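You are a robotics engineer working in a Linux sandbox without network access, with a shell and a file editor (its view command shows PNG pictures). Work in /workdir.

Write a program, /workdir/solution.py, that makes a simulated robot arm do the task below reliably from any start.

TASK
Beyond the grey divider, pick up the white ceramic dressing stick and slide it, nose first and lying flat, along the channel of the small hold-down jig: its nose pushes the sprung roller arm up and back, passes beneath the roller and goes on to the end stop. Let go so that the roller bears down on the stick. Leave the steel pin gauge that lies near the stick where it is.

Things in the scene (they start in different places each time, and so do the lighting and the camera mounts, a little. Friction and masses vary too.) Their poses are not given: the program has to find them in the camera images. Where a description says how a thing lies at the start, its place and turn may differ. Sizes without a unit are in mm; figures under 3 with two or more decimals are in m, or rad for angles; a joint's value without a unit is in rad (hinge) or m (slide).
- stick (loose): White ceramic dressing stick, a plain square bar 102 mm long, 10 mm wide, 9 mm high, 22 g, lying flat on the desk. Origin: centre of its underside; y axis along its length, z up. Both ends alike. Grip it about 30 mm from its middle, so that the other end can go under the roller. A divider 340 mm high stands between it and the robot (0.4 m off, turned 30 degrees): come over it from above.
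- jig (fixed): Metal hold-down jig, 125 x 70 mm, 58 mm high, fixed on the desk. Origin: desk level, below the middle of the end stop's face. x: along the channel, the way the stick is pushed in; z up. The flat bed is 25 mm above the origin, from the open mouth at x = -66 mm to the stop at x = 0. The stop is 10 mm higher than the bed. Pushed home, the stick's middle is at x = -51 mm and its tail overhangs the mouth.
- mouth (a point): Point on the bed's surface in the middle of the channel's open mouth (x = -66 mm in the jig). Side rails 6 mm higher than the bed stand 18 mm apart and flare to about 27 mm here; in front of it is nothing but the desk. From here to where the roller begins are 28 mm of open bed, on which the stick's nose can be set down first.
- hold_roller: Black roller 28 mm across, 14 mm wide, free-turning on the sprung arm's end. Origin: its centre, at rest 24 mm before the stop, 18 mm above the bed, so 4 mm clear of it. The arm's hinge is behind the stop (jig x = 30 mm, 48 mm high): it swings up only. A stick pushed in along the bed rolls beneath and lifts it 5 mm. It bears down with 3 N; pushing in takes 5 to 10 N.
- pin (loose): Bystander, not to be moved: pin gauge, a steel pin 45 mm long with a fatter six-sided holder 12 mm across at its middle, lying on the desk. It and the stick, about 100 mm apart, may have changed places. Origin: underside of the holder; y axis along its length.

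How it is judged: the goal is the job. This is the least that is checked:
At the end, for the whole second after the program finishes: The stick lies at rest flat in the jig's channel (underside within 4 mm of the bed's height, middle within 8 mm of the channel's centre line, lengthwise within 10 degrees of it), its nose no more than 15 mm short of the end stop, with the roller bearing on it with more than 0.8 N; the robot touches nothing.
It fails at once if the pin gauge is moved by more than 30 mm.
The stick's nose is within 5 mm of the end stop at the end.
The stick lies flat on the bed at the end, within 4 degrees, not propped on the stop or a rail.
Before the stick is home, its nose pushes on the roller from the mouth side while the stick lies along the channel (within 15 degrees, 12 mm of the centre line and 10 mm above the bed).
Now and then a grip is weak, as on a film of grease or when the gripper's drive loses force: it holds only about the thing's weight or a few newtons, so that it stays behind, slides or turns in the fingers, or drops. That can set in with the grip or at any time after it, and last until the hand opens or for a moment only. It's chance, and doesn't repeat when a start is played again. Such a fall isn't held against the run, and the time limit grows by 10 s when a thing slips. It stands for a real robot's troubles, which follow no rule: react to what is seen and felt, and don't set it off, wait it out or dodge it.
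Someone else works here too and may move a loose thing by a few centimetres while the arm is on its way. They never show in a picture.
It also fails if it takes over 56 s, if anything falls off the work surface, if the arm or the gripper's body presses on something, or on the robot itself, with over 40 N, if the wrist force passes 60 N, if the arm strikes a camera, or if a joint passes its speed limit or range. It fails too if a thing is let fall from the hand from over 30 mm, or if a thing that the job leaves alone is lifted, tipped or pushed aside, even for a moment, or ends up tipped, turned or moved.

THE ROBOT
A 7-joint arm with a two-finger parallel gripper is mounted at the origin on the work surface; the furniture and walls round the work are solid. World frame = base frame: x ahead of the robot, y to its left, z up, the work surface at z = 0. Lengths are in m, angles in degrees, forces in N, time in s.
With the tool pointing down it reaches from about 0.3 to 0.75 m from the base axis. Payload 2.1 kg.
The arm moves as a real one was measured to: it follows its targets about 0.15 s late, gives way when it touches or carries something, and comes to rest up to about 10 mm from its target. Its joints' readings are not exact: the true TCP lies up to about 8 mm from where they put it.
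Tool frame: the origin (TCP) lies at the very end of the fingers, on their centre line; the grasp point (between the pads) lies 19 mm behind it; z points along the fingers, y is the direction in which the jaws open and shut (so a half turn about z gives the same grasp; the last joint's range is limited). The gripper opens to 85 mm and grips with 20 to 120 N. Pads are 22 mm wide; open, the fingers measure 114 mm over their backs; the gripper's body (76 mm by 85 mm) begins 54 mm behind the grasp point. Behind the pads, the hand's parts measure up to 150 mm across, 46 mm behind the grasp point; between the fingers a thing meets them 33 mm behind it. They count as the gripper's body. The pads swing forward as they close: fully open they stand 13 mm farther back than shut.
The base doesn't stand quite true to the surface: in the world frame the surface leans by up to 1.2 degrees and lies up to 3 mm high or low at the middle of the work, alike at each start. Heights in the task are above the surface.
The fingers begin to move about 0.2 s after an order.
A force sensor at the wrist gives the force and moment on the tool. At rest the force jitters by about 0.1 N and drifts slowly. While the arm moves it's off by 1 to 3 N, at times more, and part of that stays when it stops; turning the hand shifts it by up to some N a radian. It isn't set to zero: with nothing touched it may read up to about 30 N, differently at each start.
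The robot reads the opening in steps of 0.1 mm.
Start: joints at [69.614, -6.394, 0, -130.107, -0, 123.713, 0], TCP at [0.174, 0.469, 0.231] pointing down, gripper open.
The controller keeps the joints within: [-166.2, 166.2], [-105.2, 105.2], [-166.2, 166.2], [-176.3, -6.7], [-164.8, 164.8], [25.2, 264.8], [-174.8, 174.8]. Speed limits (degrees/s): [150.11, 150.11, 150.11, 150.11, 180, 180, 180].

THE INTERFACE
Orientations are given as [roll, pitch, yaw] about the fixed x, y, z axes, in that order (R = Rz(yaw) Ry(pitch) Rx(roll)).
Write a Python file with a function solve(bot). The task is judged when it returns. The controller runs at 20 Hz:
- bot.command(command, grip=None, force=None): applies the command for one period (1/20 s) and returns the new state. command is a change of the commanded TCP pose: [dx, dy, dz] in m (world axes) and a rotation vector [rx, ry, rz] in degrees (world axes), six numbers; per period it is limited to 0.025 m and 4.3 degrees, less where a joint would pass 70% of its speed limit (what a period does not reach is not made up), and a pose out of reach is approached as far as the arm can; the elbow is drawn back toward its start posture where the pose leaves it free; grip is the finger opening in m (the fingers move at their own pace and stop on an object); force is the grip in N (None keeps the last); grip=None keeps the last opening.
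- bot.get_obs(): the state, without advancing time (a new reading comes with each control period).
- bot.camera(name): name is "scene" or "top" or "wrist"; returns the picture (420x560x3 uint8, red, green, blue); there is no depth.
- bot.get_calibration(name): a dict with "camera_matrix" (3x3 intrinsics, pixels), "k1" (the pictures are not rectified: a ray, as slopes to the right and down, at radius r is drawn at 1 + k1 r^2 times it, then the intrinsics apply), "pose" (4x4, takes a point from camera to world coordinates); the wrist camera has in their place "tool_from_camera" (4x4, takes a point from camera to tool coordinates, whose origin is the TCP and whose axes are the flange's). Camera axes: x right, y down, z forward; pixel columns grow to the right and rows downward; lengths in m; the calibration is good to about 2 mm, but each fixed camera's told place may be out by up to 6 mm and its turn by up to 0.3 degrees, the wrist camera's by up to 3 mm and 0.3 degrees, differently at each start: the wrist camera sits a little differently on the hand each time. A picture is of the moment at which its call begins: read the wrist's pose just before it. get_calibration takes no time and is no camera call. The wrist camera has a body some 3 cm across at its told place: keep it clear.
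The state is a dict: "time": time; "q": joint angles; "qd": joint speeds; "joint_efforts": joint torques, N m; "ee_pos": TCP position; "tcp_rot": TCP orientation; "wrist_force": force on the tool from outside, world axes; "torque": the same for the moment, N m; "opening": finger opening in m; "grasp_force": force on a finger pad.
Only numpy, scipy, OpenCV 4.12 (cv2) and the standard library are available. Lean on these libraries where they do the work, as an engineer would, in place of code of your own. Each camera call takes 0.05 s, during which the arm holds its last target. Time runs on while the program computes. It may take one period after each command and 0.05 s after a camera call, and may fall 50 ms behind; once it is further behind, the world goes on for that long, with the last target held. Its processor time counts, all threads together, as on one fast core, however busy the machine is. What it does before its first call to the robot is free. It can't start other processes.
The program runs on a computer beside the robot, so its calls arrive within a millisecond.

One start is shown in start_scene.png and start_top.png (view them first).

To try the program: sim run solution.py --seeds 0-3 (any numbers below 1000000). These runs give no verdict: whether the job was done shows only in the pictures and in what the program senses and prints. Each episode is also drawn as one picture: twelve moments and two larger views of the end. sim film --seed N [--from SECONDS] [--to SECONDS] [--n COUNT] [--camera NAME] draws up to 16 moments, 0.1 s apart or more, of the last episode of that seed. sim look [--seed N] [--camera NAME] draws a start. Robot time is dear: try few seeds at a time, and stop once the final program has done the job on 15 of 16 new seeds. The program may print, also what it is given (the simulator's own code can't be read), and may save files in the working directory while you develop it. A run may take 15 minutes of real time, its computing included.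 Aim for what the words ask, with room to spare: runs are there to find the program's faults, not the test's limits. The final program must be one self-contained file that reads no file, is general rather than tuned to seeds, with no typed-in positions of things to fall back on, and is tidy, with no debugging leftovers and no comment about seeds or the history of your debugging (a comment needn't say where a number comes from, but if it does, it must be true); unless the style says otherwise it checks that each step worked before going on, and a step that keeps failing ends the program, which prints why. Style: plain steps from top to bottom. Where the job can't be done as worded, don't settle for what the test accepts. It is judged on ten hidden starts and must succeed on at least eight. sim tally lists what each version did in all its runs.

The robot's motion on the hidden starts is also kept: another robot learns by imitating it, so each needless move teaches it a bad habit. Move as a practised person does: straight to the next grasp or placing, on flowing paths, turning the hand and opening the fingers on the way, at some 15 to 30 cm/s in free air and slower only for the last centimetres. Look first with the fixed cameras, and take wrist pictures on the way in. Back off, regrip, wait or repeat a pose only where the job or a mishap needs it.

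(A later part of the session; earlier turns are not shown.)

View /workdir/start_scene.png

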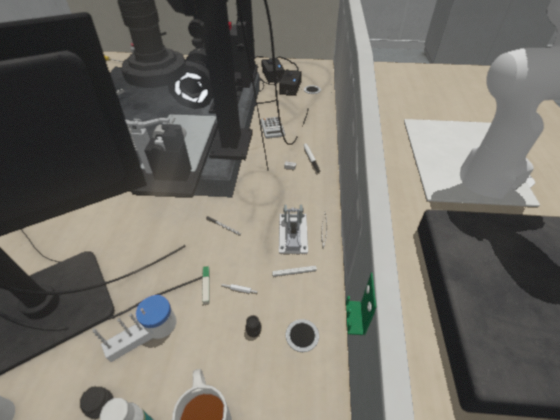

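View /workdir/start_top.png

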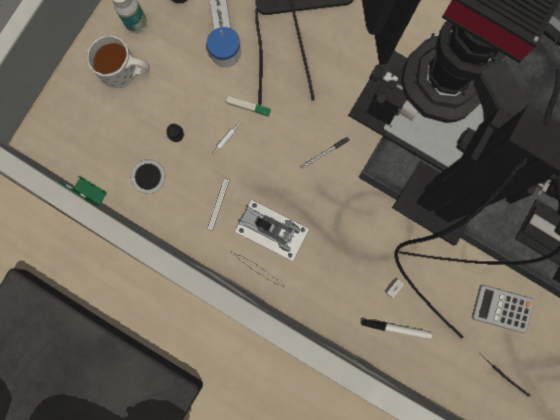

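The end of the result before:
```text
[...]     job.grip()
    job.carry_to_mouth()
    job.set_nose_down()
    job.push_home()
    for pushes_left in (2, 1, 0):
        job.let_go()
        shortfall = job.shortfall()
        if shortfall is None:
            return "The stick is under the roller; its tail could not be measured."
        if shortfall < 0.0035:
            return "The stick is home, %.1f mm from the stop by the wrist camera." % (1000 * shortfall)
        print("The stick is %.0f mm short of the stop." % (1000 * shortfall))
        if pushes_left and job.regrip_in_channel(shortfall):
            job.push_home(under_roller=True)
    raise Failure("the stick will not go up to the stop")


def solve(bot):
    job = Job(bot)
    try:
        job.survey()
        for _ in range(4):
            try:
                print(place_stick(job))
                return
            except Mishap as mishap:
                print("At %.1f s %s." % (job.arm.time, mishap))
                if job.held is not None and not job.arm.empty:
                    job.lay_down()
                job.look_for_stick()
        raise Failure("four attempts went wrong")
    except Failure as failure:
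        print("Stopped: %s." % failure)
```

```bash
cd /workdir && sim run solution.py --seeds 100-103
```

```bash
cd /workdir && cat solution.py
```

```text
seed 100: ran (14.08 s, 0.23 s of it while the program computed)
  peaks (forces smoothed over 0.04 s; joint_speed as a share of its limit): {'wrist_N': 8.95, 'joint_speed': 0.35}
  printed:
    The stick is home, 1.3 mm from the stop by the wrist camera.
seed 101: ran (13.88 s, 0.23 s of it while the program computed)
  peaks (forces smoothed over 0.04 s; joint_speed as a share of its limit): {'wrist_N': 9.68, 'joint_speed': 0.34}
  printed:
    The stick is home, 1.3 mm from the stop by the wrist camera.
seed 102: ran (13.27 s, 0.33 s of it while the program computed)
  peaks (forces smoothed over 0.04 s; joint_speed as a share of its limit): {'wrist_N': 9.54, 'joint_speed': 0.33}; upsets: ['stick was moved 26 mm at 3.6 s']
  printed:
    The stick is home, 1.0 mm from the stop by the wrist camera.
seed 103: ran (13.57 s, 0.27 s of it while the program computed)
  peaks (forces smoothed over 0.04 s; joint_speed as a share of its limit): {'wrist_N': 8.8, 'joint_speed': 0.36}; upsets: ['stick was moved 18 mm at 3.6 s']
  printed:
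    The stick is home, 1.3 mm from the stop by the wrist camera.
seed 100 drawn, picture: /workdir/pics/film_56_100.png
seed 101 drawn, picture: /workdir/pics/film_56_101.png
seed 102 drawn, picture: /workdir/pics/film_56_102.png
seed 103 drawn, picture: /workdir/pics/film_56_103.png
4 run
```

```text
"""Pick up the dressing stick beyond the divider and slide it under the jig's roller.

Held upright, the hand cannot reach the desk here: the forearm meets the divider first.
So the hand leans toward the stick's nose, which also lets the wrist camera watch the
stick and the jig's mouth together. The lean is chosen with a model of the arm. Where the
jig stands too near the divider or the microscope for that, the hand also rolls as little
as it must; the stick then slides on one long edge and settles flat when let go.

Lengths are in m and angles in degrees unless noted. `solve` at the end lists the steps.
"""
import itertools

import cv2
import numpy as np
from scipy.interpolate import BSpline
from scipy.spatial.transform import Rotation

cv2.setNumThreads(1)


class Failure(Exception):
    """The job cannot go on."""


class Mishap(Exception):
    """A step went wrong in a way that a fresh grasp may mend."""


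# ------------------------------------------------------------------ geometry

def frame(xyz=(0, 0, 0), rpy=(0, 0, 0)):
    pose = np.eye(4)
    pose[:3, :3] = Rotation.from_euler("xyz", rpy, degrees=True).as_matrix()
    pose[:3, 3] = xyz
    return pose


def place(pose, points):
    return np.asarray(points) @ pose[:3, :3].T + pose[:3, 3]


def heading(pose):
    return np.degrees(np.arctan2(pose[1, 0], pose[0, 0]))


def difference(pose, other):
    """Shift and rotation vector (rad) that take `other` to `pose`, in world axes."""
    turn = pose[..., :3, :3] @ np.swapaxes(other[..., :3, :3], -1, -2)
    return np.concatenate([pose[..., :3, 3] - other[..., :3, 3],
                           Rotation.from_matrix(turn).as_rotvec()], axis=-1)


def shifted(pose, change):
    result = pose.copy()
    result[:3, 3] += change[:3]
    result[:3, :3] = Rotation.from_rotvec(change[3:]).as_matrix() @ pose[:3, :3]
    return result


def limited(change, length, degrees):
    parts = (change[:3], length), (change[3:], np.radians(degrees))
    return np.concatenate([v / max(1, np.linalg.norm(v) / most) for v, most in parts])


# A "stance" is a hand pose as (x, y, z, heading, roll, lean): the heading is where the
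# stick's nose points, the roll is about the stick, the lean is toward its nose.
HEADING, ROLL, LEAN = 3, 4, 5
TOOL_DOWN = frame(rpy=(180, 0, 180))
UP = np.array([0.0, 0.0, 1.0])


def pose_of(stance):
    pose = frame(stance[:3])
    pose[:3, :3] = Rotation.from_euler("ZXY", stance[3:], degrees=True).as_matrix()
    return pose @ TOOL_DOWN


def stance_of(pose):
    angles = Rotation.from_matrix((pose @ TOOL_DOWN)[:3, :3]).as_euler("ZXY", degrees=True)
    angles[0] = (angles[0] + 270) % 360 - 270
    return np.r_[pose[:3, 3], angles]


def raised(stance, height):
    return stance + (0, 0, height, 0, 0, 0)


# The room: x across the divider, away from the robot; y along it.
ROOM = frame(rpy=(0, 0, -30))
DIVIDER_NEAR, DIVIDER_FAR, DIVIDER_TOP = 0.385, 0.417, 0.345
MICROSCOPE = np.array([[(0.712, -0.5, 0), (1.1, 0.14, 0.096)],      # base
                       [(0.68, -0.07, 0.094), (0.8, 0.06, 0.110)],  # foot of the column
                       [(0.709, -0.04, 0.1), (0.8, 0.03, 0.7)],     # column
                       [(0.775, -0.2, 0.08), (1.1, 0.21, 0.2)]])    # stage
DESK_HEIGHT = 0.003
WORK_AREA = ROOM @ frame((0.59, 0.22, DESK_HEIGHT)), (0.17, 0.38)

# Shapes as boxes (low and high corner). The stick's origin is under its nose, x forward.
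STICK_LENGTH, BED_HEIGHT, MOUTH = 0.102, 0.025, -0.066
STICK = np.array([[[-102, -5, 0], [0, 5, 9]]]) / 1000
JIG = np.array([[[-70, -35, 0], [55, 35, 8]],          # base plate
                [[-66, -16, 8], [-20, 16, 25]],        # bed
                [[-66.5, 13, 25], [-60, 18, 31]],      # rails' flared ends
                [[-66.5, -18, 25], [-60, -13, 31]]]) / 1000
ROLLER, ROLLER_RADIUS = (-0.024, 0.043), 0.014  # x and z of its centre at rest
PAD_HALF_WIDTH = 0.011
GRIP_FROM_NOSE = 0.078  # to the pads' leading corner, which must stay outside the mouth


def grip_on(stick, lean, turn=0.0):
    """The hand pose that holds a stick, the pads' lowest corner level with its underside."""
    return (stick @ frame((-GRIP_FROM_NOSE, 0, 0), (0, 0, turn)) @ frame(rpy=(0, lean, 0))
            @ frame((-PAD_HALF_WIDTH, 0, 0)) @ TOOL_DOWN)


def in_channel(jig, x, above=0.0, roll=0.0):
    """The stick's pose along the channel with its nose at x."""
    edge = 0.005 * abs(np.sin(np.radians(roll)))
    return jig @ frame((x, 0, BED_HEIGHT + above + edge), (roll, 0, 0))


# ------------------------------------------------------------------ vision

def log_light_table(knee=180.0):
    """Logarithm of the light for each pixel value, undoing the cameras' highlight roll-off."""
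    value, room = np.minimum(np.arange(256), 253.0), 255 - knee
    light = np.minimum(value, knee) + room * np.arctanh(np.maximum(value - knee, 0) / room)
    return np.log(light + 8).astype(np.float32)


class View:
    """One picture with its camera. `grey` is 0 on the wooden desk and about 1 on
    colourless things; being a colour ratio, it is blind to shadows."""

    def __init__(self, image, calibration, pose):
        self.pose, self.matrix, self.k1 = pose, calibration["camera_matrix"], calibration["k1"]
        red, green, blue = cv2.split(cv2.LUT(image, log_light_table()))
        ratio = blue - red
        self.grey = (ratio - np.float32(np.percentile(ratio[::6, ::6], 25))) / 0.2
        self.green = green - np.maximum(red, blue)
        self.light = blue - np.median(blue[::6, ::6][self.grey[::6, ::6] < 0.3])

    def project(self, points):
        local = (points - self.pose[:3, 3]) @ self.pose[:3, :3]
        slope = np.clip(local[..., :2] / np.maximum(local[..., 2:], 1e-3), -1.1, 1.1)
        slope = slope * (1 + self.k1 * (slope ** 2).sum(-1, keepdims=True))
        return slope * np.diag(self.matrix)[:2] + self.matrix[:2, 2]

    def at(self, layer, points, outside=0.0):
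        return sample(layer, self.project(points)[None], outside)[0]


def sample(layer, pixels, outside=0.0):
    return cv2.remap(layer, pixels.astype(np.float32), None, cv2.INTER_LINEAR,
                     borderMode=cv2.BORDER_CONSTANT, borderValue=outside)


def search(view, centre, half_size, height, turns, score, darkest):
    """Slide and turn a template over a plan of the desk with 2 mm cells; return (score,
    pose) pairs, best first. The template is built from means over rectangles (in mm) of two maps:
    0 marks things, 1 marks pale things (neither darker than `darkest` nor green)."""
    x, y = (np.arange(-round(h * 500), round(h * 500) + 1) / 500 for h in half_size)
    grid = place(centre, np.dstack([*np.meshgrid(x, y), np.full((len(y), len(x)), height)]))
    pixels = view.project(grid)
    things = np.clip(sample(view.grey, pixels) * 1.6 - 0.3, 0, 1)
    pale = (things * np.clip((sample(view.light, pixels) - darkest) / 0.25, 0, 1)
            * (sample(view.green, pixels) < 0.15))
    matches = []
    for turn in turns:
        c, s = abs(np.cos(np.radians(turn))), abs(np.sin(np.radians(turn)))
        cols, rows = int(len(x) * c + len(y) * s), int(len(x) * s + len(y) * c)
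        warp = cv2.getRotationMatrix2D((len(x) / 2, len(y) / 2), float(turn), 1)
        warp[:, 2] += (cols - len(x)) / 2 + 40, (rows - len(y)) / 2 + 40
        maps = [cv2.warpAffine(m, warp, (cols + 80, rows + 80)) for m in (things, pale)]
        means = {}

        def mean(index, dx, dy, length, width):
            key = index, length, width
            if key not in means:
                means[key] = cv2.blur(maps[index], (length // 2, width // 2))
            return means[key][40 + dy // 2:, 40 + dx // 2:][:rows, :cols]

        scores = score(mean)
        for _ in range(2):
            _, value, _, (col, row) = cv2.minMaxLoc(scores)
            cell = cv2.invertAffineTransform(warp) @ (col + 40, row + 40, 1)
            matches.append((value, centre @ frame((*(cell / 500 + (x[0], y[0])), 0), (0, 0, turn))))
            cv2.circle(scores, (col, row), 12, -1, cv2.FILLED)
    return sorted(matches, key=lambda match: -match[0])


def stick_score(mean):
    """Pale over its whole length and width, with desk beside it and beyond its ends."""
    parts = [mean(1, x, 0, 18, 10) for x in (-40, -20, 0, 20, 40)]
    sides = mean(0, 0, -12, 98, 6) + mean(0, 0, 12, 98, 6)
    ends = mean(0, -60, 0, 10, 6) + mean(0, 60, 0, 10, 6)
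    return 0.7 * np.minimum.reduce(parts) + 0.06 * sum(parts) - 0.4 * sides - 0.3 * ends


def plate_score(mean):
    """A filled rectangle with pale margins and desk round it."""
    margins = np.minimum(mean(1, 0, -28, 118, 10), mean(1, 0, 28, 118, 10))
    around = (mean(0, 0, -42, 118, 6) + mean(0, 0, 42, 118, 6)
              + mean(0, -70, 0, 6, 66) + mean(0, 70, 0, 6, 66))
    return 0.5 * mean(0, 0, 0, 122, 66) + 0.5 * margins - 0.25 * around


def outline(boxes, eye):
    """Points on the silhouette of the boxes as seen from `eye`, with edge and outward directions."""
    rows, axes = [], np.eye(3)
    for box, (i, j, k) in itertools.product(range(len(boxes)), ((0, 1, 2), (1, 2, 0), (2, 0, 1))):
        low, high = boxes[box]
        steps = np.arange(low[i] + 0.001, high[i], 0.002)[:, None]
        for (sj, pj), (sk, pk) in itertools.product(*(((-1, low[a]), (1, high[a])) for a in (j, k))):
            if (sj * (eye[j] - pj) > 0) != (sk * (eye[k] - pk) > 0):
                rows.append(np.broadcast_arrays(steps * axes[i] + pj * axes[j] + pk * axes[k],
                                                axes[i], sj * axes[j] + sk * axes[k], box))
    points, edges, outward, owner = (np.vstack(column) for column in zip(*rows))
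    crossings = (boxes - eye) / (points - eye + 1e-9)[:, None, None]
    overlaps = crossings.min(2).max(2) < crossings.max(2).min(2)
    alone = ~(overlaps & (owner[:, :1] != np.arange(len(boxes)))).any(1)
    return points[alone], edges[alone], outward[alone]


def fit_outline(view, boxes, guess, spread, reaches=(0.008, 0.004, 0.002, 0.002)):
    """Move a shape until its silhouette lies on the borders between thing and desk.
    `spread` is how far the guess may be out along and about its own axes. Returns the
    pose and how many matched points (2 mm apart) run along its x axis and across it."""
    spread = np.r_[spread[:3], np.radians(spread[3:])]
    change, pose = np.zeros(6), guess
    for reach in reaches:
        eye = place(np.linalg.inv(pose), view.pose[:3, 3])
        points, edges, outward = outline(boxes, eye)
        pixels = view.project(place(pose, points))
        slopes = np.stack([(view.project(place(pose, points + 1e-4 * axis)) - pixels) / 1e-4
                           for axis in np.eye(3)], axis=-1)
        normal = np.einsum("nij,nj->ni", slopes, edges)[:, ::-1] * (1, -1)
        normal /= np.linalg.norm(normal, axis=1, keepdims=True) + 1e-9
        gain = np.einsum("ni,nij->nj", normal, slopes)
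        side = np.sign((gain * outward).sum(1, keepdims=True))
        normal, gain = normal * side, gain * side

        span = max(2.0, reach * view.matrix[0, 0] / np.linalg.norm(eye))
        offsets = np.arange(-np.ceil(span) - 2, np.ceil(span) + 2.1, 0.5)
        line = sample(view.grey, pixels[:, None] + offsets[:, None] * normal[:, None], np.nan)
        drop = np.minimum(line[:, 2:-6], 1.2) - line[:, 6:-2]
        drop = np.where((line[:, :-8] > 0.55) & (line[:, 8:] < 0.45) & (drop > 0), drop, 0)
        peak = np.argmax(drop * (1 - 0.5 * (offsets[4:-4] / (span + 1)) ** 2), axis=1)
        near = drop ** 2 * (abs(np.arange(drop.shape[1]) - peak[:, None]) <= 3)
        found = drop.max(1) > 0.25
        error = (near @ offsets[4:-4]) / (near.sum(1) + 1e-9)

        rows, step = np.hstack([gain, np.cross(points, gain)]), np.zeros(6)
        for scale in (span, span / 2, span / 4, span / 6):
            weight = found / (1 + ((error - rows @ step) / max(scale, 0.8)) ** 2) ** 2
            step = np.linalg.solve(rows.T * weight @ rows + np.diag(spread ** -2.0),
                                   rows.T @ (weight * error) - change / spread ** 2)
        change += step
        pose = guess @ frame(change[:3], np.degrees(change[3:]))
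    matched = found & (abs(error - rows @ step) < 1.5)
    lengthwise = edges[:, 0] > 0
    return pose, (matched & lengthwise).sum(), (matched & ~lengthwise).sum()


def level(pose):
    return frame(pose[:3, 3], (0, 0, heading(pose)))


def fit_stick(view, guess, pivot, spread, reach):
    """Fit the stick's outline, turning it about the point `pivot` behind its nose."""
    seen, along, across = fit_outline(view, STICK + (pivot, 0, 0), guess @ frame((-pivot, 0, 0)),
                                      spread, (reach, reach / 2, 0.003, 0.002))
    return seen @ frame((pivot, 0, 0)), along, across


def other_end(stick):
    return stick @ frame((-STICK_LENGTH, 0, 0), (0, 0, 180))


def find_stick(view, centre, half_size, darkest):
    """The stick lying on the desk within an area, or None."""
    matches = search(view, centre, half_size, 0.005, range(0, 180, 5), stick_score, darkest)
    for score, middle in matches[:5]:
        if score > 0.45:
            stick, along, _ = fit_outline(view, STICK, middle @ frame((STICK_LENGTH / 2, 0, 0)),
                                          (0.02, 0.02, 0.001, 0.01, 0.01, 10))
            if along >= 62 and covers(view, stick, -0.098):
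                return level(stick)
    return None


def find_jig(view):
    score, plate = search(view, *WORK_AREA, 0.008, range(0, 180, 6), plate_score, -0.9)[0]
    if score < 0.6:
        return None
    roller = [(x, y, 0.055) for x in (-0.030, -0.024, -0.018) for y in (-0.004, 0, 0.004)]
    guess = min((plate @ frame(rpy=(0, 0, turn)) @ frame((-JIG[0, :, 0].mean(), 0, 0)) for turn in (0, 180)),
                key=lambda jig: view.at(view.light, place(jig, roller)).mean())
    return level(fit_outline(view, JIG, guess, (0.02, 0.02, 1e-4, 0.01, 0.01, 10))[0])


def camera_offset(view):
    """How far the top camera is out, from where it sees the divider's foot and the side
    of the microscope's base."""
    shifts = np.arange(-0.02, 0.02, 0.0005)

    def border(points, inward):
        grey = np.mean([view.at(view.grey, place(ROOM, point - np.outer(shifts, inward)))
                        for point in points], axis=0)
        return -shifts[4:-4][np.argmax(grey[:-8] - grey[8:])] * (ROOM[:3, :3] @ inward)

    foot = [(DIVIDER_FAR, y, DESK_HEIGHT) for y in np.arange(0, 0.45, 0.02)]
    side = [(x, MICROSCOPE[0, 1, 1], 0.05) for x in np.arange(0.73, 0.785, 0.005)]
    return border(foot, (-1, 0, 0)) + border(side, (0, -1, 0))


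def covers(view, stick, start=-0.070, end=-0.004):
    """False if bare desk shows where the stick's top should be."""
    line = [(x, 0, 0.009) for x in np.arange(start, end, 0.002)]
    return np.mean(view.at(view.grey, place(stick, line), 1.0) < 0.35) < 0.08


def roller_lift(view, jig):
    """How far the roller has risen, from where its black outline ends on the mouth side."""
    eye = place(np.linalg.inv(jig), view.pose[:3, 3])
< truncated lines 326-682 >
...e may lie propped on something."""
        spread = (0.02, 0.02, 0.005, 0.01, 12 if self.fallen else 0.01, 10)
        seen, along, across = fit_stick(view, self.stick, STICK_LENGTH, spread, 0.018)
        propped = seen[2, 0] > np.sin(np.radians(5))
        if not propped and (self.fallen or across < 12):  # height shows only with both ends in view
            height = seen[2, 3] if across >= 12 else self.desk
            guess = frame((*seen[:2, 3], height), (0, 0, heading(seen)))
            spread = (0.02, 0.02, 0.005 if across >= 12 else 1e-4, 0.01, 0.01, 10)
            seen, along, across = fit_stick(view, guess, STICK_LENGTH, spread, 0.006)
        if along < 60 or across < 6 or not covers(view, seen, -0.098):
            middle = self.stick @ frame((-STICK_LENGTH / 2, 0, 0))
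            seen = find_stick(view, frame((*middle[:2, 3], self.desk), (0, 0, heading(middle))),
                              (0.13, 0.10), darkest=-1.3)
            if seen is None:
                return False
            seen, propped = max(seen, other_end(seen), key=lambda end: end[:3, 0] @ middle[:3, 0]), False
        change = difference(seen, self.stick)
        self.stick = seen if propped else level(seen)
        self.desk = self.desk if propped else seen[2, 3]
        if np.linalg.norm(change[:2]) > 0.015 or np.linalg.norm(change[3:]) > np.radians(4):
            self.plan(view)
        return True

    def track_jig(self, view):
        """Refine the jig's pose from whatever part of it a wrist picture shows."""
        guess = frame((*self.jig[:2, 3], self.desk), (0, 0, heading(self.jig)))
        seen, along, across = fit_outline(view, JIG, guess, (0.02, 0.02, 0.003, 0.01, 0.01, 0.3),
                                          (0.016, 0.008, 0.004, 0.002))
        if along < 10 or across < 15 or abs(seen[2, 3] - self.desk) > 0.011:
            return False
        self.jig = level(seen)
        return True

    def feel_hold(self):
        if self.arm.empty:
            raise Mishap("the stick slipped out of the fingers")
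        self.weak_periods = self.weak_periods + 1 if self.arm.state["grasp_force"] < 10 else 0
        if self.weak_periods > 4:
            raise Mishap("the grip lost its force")

    def check_hold(self, view, hand):
        """Allow for a small shift of the stick in the fingers; a large one is a mishap."""
        expected = hand @ self.held
        seen, along, across = fit_stick(view, expected, GRIP_FROM_NOSE, (0.01, 2e-4, 2e-4, 0.01, 10, 0.05), 0.012)
        if along >= 30 and across >= 5 and np.linalg.norm((seen - expected)[:3, 3]) > 0.002:
            self.held = np.linalg.inv(hand) @ seen
        slide, _, sag = (np.linalg.inv(self.first_held) @ self.held)[:3, 3]
        if max(abs(slide), abs(sag)) > 0.006 or not covers(view, hand @ self.held):
            raise Mishap("the stick moved in the fingers")

    # ---- picking up

    def reach_stick(self):
        """Go to just above the stick, watching it on the way in."""
        arm, start, seen = self.arm, self.arm.stance, False
        crossing = in_room(start)[0] < DIVIDER_FAR

        def route():
            grasp = stance_of(grip_on(self.stick, self.lean, self.turn))
            return (route_over_divider(start, grasp) if crossing else []) + route_down(grasp)

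        for _ in arm.follow(route, 0.28 if crossing else 0.18, end_speed=0.03):
            arm.opening, arm.squeeze = opening_for(self.turn), 80
            tip = arm.state["ee_pos"]
            if in_room(tip)[0] > DIVIDER_FAR + 0.05 and tip[2] < 0.33 and arm.time - arm.looked > LOOK_INTERVAL:
                view, _ = arm.view()
                seen = self.track_stick(view) or (seen and covers(view, self.stick, -0.098))
                if tip[2] > 0.1:
                    self.track_jig(view)
        if not seen:
            raise Mishap("the stick is not where it was")

    def touch_desk(self):
        """Sink the open fingers round the stick until their tips feel the desk."""
        arm, grasp = self.arm, stance_of(grip_on(self.stick, self.lean, self.turn))
        while np.linalg.norm(grasp[:2] - arm.stance[:2]) > 0.002:
            arm.toward(raised(grasp, 0.018), 0.004)
        forces = [arm.force[2]]
        while arm.stance[2] > grasp[2] - 0.016:
            arm.toward(raised(grasp, -0.017), 0.0013)
            forces.append(arm.force[2])
            height, rise = arm.state["ee_pos"][2] - grasp[2], forces[-1] - np.median(forces[-9:])
            if rise > (2.0 if height < 0.006 else 6.0):
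                arm.rest(0.001 * UP)
                if height > 0.007:
                    raise Mishap("the fingers came down on something")
                return
        raise Mishap("the fingers did not reach the desk")

    def close_fingers(self):
        """Close, and say whether the fingers stopped at the stick's width."""
        arm = self.arm
        arm.opening, began = 0.0, arm.time
        while arm.time - began < 1.5:
            width = arm.state["opening"]
            arm.step()
            if width < 0.013 and width - arm.state["opening"] < 0.00015:
                break
        return not arm.empty and arm.state["opening"] < 0.013

    def grip(self):
        """Close on the stick and see how it sits in the hand."""
        if not self.close_fingers():
            raise Mishap("the fingers did not close on the stick")
        view, hand = self.arm.view()
        seen, along, _ = fit_stick(view, squared(self.stick, self.turn), GRIP_FROM_NOSE,
                                   (0.004, 0.01, 1e-4, 0.01, 0.01, 3), 0.012)
        if along < 25:
            raise Mishap("the stick is not seen in the fingers")
        self.stick = seen
        self.held = self.first_held = np.linalg.inv(hand) @ seen
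        self.carried_through, self.weak_periods = [self.arm.stance], 0

    # ---- putting in

    def channel_stance(self, x, above=0.0):
        return stance_of(in_channel(self.jig, x, above, self.roll) @ np.linalg.inv(self.held))

    def nose(self):
        """Where the held stick's nose is, in the jig's frame."""
        return (np.linalg.inv(self.jig) @ self.arm.pose @ self.held)[:3, 3]

    def carry_to_mouth(self):
        """Bring the nose over the open bed, watching the grip and sighting the jig."""
        arm, start, seen = self.arm, self.arm.stance, False
        hover = self.entry, HOVER_HEIGHT
        for left in arm.follow(lambda: route_to_mouth(start, self.held, self.jig, self.roll, hover),
                               0.22, end_speed=0.03):
            self.carried_through.append(arm.stance)
            self.feel_hold()
            if arm.time - arm.looked > LOOK_INTERVAL or left <= 0:
                view, hand = arm.view()
                self.check_hold(view, hand)
                seen = (left < 0.08 and self.track_jig(view)) or seen
        if not seen:
            arm.move([self.channel_stance(self.entry + 0.005, HOVER_HEIGHT)], 0.05)
            if not self.track_jig(arm.view()[0]):
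                raise Failure("the wrist camera does not find the jig's mouth")

    def set_nose_down(self):
        """Lower the nose between the flared rails onto the open bed."""
        arm, began = self.arm, self.arm.time
        self.unloaded = arm.force
        while self.nose()[2] > BED_HEIGHT + 0.003:
            if arm.time - began > 3:
                raise Mishap("the nose did not come down on the bed")
            lined_up = abs(self.nose()[1]) < 0.004
            pressing = (arm.force - self.unloaded)[2] > 3
            if pressing and self.nose()[2] < BED_HEIGHT + 0.005:
                break
            above = -0.001 if lined_up and not pressing else 0.009
            arm.toward(self.channel_stance(self.entry + 0.002, above), 0.0014)
            self.feel_hold()

    def push_home(self, under_roller=False):
        """Slide along the bed, giving way to it and to the rails, until the stop is felt."""
        arm, give = self.arm, np.zeros(3)
        x = (np.linalg.inv(self.jig) @ pose_of(arm.stance) @ self.held)[0, 3]
        while x < 0.018:
            x += 0.0018 if x < -0.006 else 0.001
            arm.step(self.channel_stance(x, -0.0005) + np.r_[self.jig[:3, :3] @ give, 0, 0, 0])
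            force, nose = (arm.force - self.unloaded) @ self.jig[:3, :3], self.nose()[0]
            give[1:] += 0.0002 * (force[1:] - np.clip(force[1:], (-2.5, -1), (2.5, 2.5)))
            if not under_roller:
                self.feel_hold()
                if nose > ROLLER[0] + 0.002:
                    under_roller = roller_lift(arm.view()[0], self.jig) > 0.0025
                    if not under_roller:
                        break
            if -force[0] > (7 if nose > -0.005 else 18):
                break
        arm.rest()
        if not under_roller:
            raise Mishap("the stick did not go under the roller")

    def let_go(self):
        """Open the fingers and rise clear."""
        arm = self.arm
        arm.opening, began = 0.028, arm.time
        while arm.state["opening"] < 0.018:
            if arm.time - began > 2:
                raise Failure("the fingers do not open")
            arm.step()
        self.held = None
        arm.move([raised(arm.stance, 0.05)], 0.18)

    def shortfall(self):
        """How far the released stick's nose is from the stop, judged by its tail."""
        view, _ = self.arm.view()
        self.track_jig(view)
        xs = np.arange(-0.072, -0.150, -0.001)
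        tail = np.outer(xs, (1, 0, 0)) + (0, 0, BED_HEIGHT + 0.009)
        bare = np.max([view.at(view.grey, place(self.jig, tail + (0, y, 0))) for y in (-0.003, 0, 0.003)], 0) < 0.5
        if roller_lift(view, self.jig) < 0.0025 or bare[:10].any():
            raise Mishap("the stick is not under the roller")
        guess = in_channel(self.jig, xs[np.argmax(bare)] + STICK_LENGTH if bare.any() else 0)
        seen, _, across = fit_outline(view, STICK, guess, (0.005, 0.004, 1e-4, 0.01, 0.01, 2), (0.004, 0.002))
        if across < 4:
            return None
        return -(np.linalg.inv(self.jig) @ seen)[0, 3]

    # ---- mending

    def regrip_in_channel(self, shortfall):
        """Take the stick again where the roller holds it; False if that fails."""
        arm, (rolls, costs) = self.arm, self.insertion
        self.lean, self.roll = LEANS[costs.argmin()], rolls[costs.argmin()]
        self.held = np.linalg.inv(grip_on(np.eye(4), self.lean))
        grasp = self.channel_stance(-shortfall)
        arm.move([raised(grasp, 0.035), raised(grasp, 0.016)], 0.1)
        self.unloaded, began = arm.force, arm.time
        while arm.state["ee_pos"][2] > grasp[2] + 0.002:
            if (arm.force - self.unloaded)[2] > 3 or arm.time - began > 3:
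                return False
            lined_up = np.linalg.norm(arm.state["ee_pos"][:2] - grasp[:2]) < 0.004
            arm.toward(grasp if lined_up else arm.stance, 0.0013)
        return self.close_fingers()

    def free_spot(self):
        """The latest place on the way here where the stick can be laid on bare desk."""
        first = self.carried_through[0]
        spots = [np.r_[s[:2], first[2], s[HEADING], 0, s[LEAN]] for s in self.carried_through[::-2]]
        patch = [(x, y, 0) for x in np.arange(-0.125, 0.016, 0.004) for y in np.arange(-0.024, 0.025, 0.004)]
        for spot, gap in zip(spots, gaps_at([pose_of(spot) for spot in spots])):
            points = place(pose_of(spot) @ self.held, patch)
            x, y, _ = place(np.linalg.inv(self.stick), points).T
            vacated = (abs(x + STICK_LENGTH / 2) < 0.07) & (abs(y) < 0.022)
            if gap > 0.012 and np.all((self.top.at(self.top.grey, points) < 0.5) | vacated):
                return spot
        return first

    def lay_down(self):
        """Put a badly held stick back on the desk, drawing it out of the channel if need be."""
        arm, spot = self.arm, self.free_spot()
        arm.rest()
        route = [raised(spot, 0.01)]
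        if self.nose()[0] > MOUTH - 0.005 and abs(self.nose()[1]) < 0.02:
            route[:0] = [self.channel_stance(x, 0.008) for x in (MOUTH + 0.01, MOUTH - 0.025)]
        route.insert(-1, np.r_[spot[:2], max(arm.stance[2], spot[2] + 0.01), spot[3:]])
        unloaded = arm.force[2]
        for _ in arm.follow(lambda: route, 0.12, end_speed=0.03):
            if arm.empty:
                return
        arm.squeeze = 20
        while arm.stance[2] > spot[2] - 0.003 and arm.force[2] - unloaded < 8:
            arm.toward(raised(spot, -0.004), 0.0013)
        arm.rest()

    def look_for_stick(self):
        """Open the hand, rise, and find the stick again."""
        arm = self.arm
        arm.opening, self.held, self.fallen = 0.03, None, True
        for _ in range(7):
            arm.step()
        for height in (0.10, 0.19):
            lookouts = [np.r_[arm.stance[:2], height, arm.stance[HEADING], roll, lean]
                        for roll in (0, self.roll) for lean in (5, 12, 19, arm.stance[LEAN])]
            clear = np.minimum(gaps_at([pose_of(lookout) for lookout in lookouts]), 0.025)
            arm.move([raised(arm.stance, 0.04), lookouts[clear.argmax()]], 0.2)
            view, hand = arm.view()
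            below = frame((*hand[:2, 3], self.desk), (0, 0, arm.stance[HEADING]))
            found = find_stick(view, below, (0.19, 0.16), darkest=-1.3)
            if found is None and height > 0.15:
                view, _ = arm.view("scene")
                found = find_stick(view, *WORK_AREA, darkest=-1.0)
            if found is not None:
                self.stick = found
                return self.plan(view)
        raise Failure("the stick is lost from sight")


def place_stick(job):
    """Pick the stick up, push it home, let go, and check that it is at the stop."""
    job.reach_stick()
    job.touch_desk()
    job.grip()
    job.carry_to_mouth()
    job.set_nose_down()
    job.push_home()
    for pushes_left in (2, 1, 0):
        job.let_go()
        shortfall = job.shortfall()
        if shortfall is None:
            return "The stick is under the roller; its tail could not be measured."
        if shortfall < 0.0035:
            return "The stick is home, %.1f mm from the stop by the wrist camera." % (1000 * shortfall)
        print("The stick is %.0f mm short of the stop." % (1000 * shortfall))
        if pushes_left and job.regrip_in_channel(shortfall):
            job.push_home(under_roller=True)
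    raise Failure("the stick will not go up to the stop")


def solve(bot):
    job = Job(bot)
    try:
        job.survey()
        for _ in range(4):
            try:
                print(place_stick(job))
                return
            except Mishap as mishap:
                print("At %.1f s %s." % (job.arm.time, mishap))
                if job.held is not None and not job.arm.empty:
                    job.lay_down()
                job.look_for_stick()
        raise Failure("four attempts went wrong")
    except Failure as failure:
        print("Stopped: %s." % failure)
```

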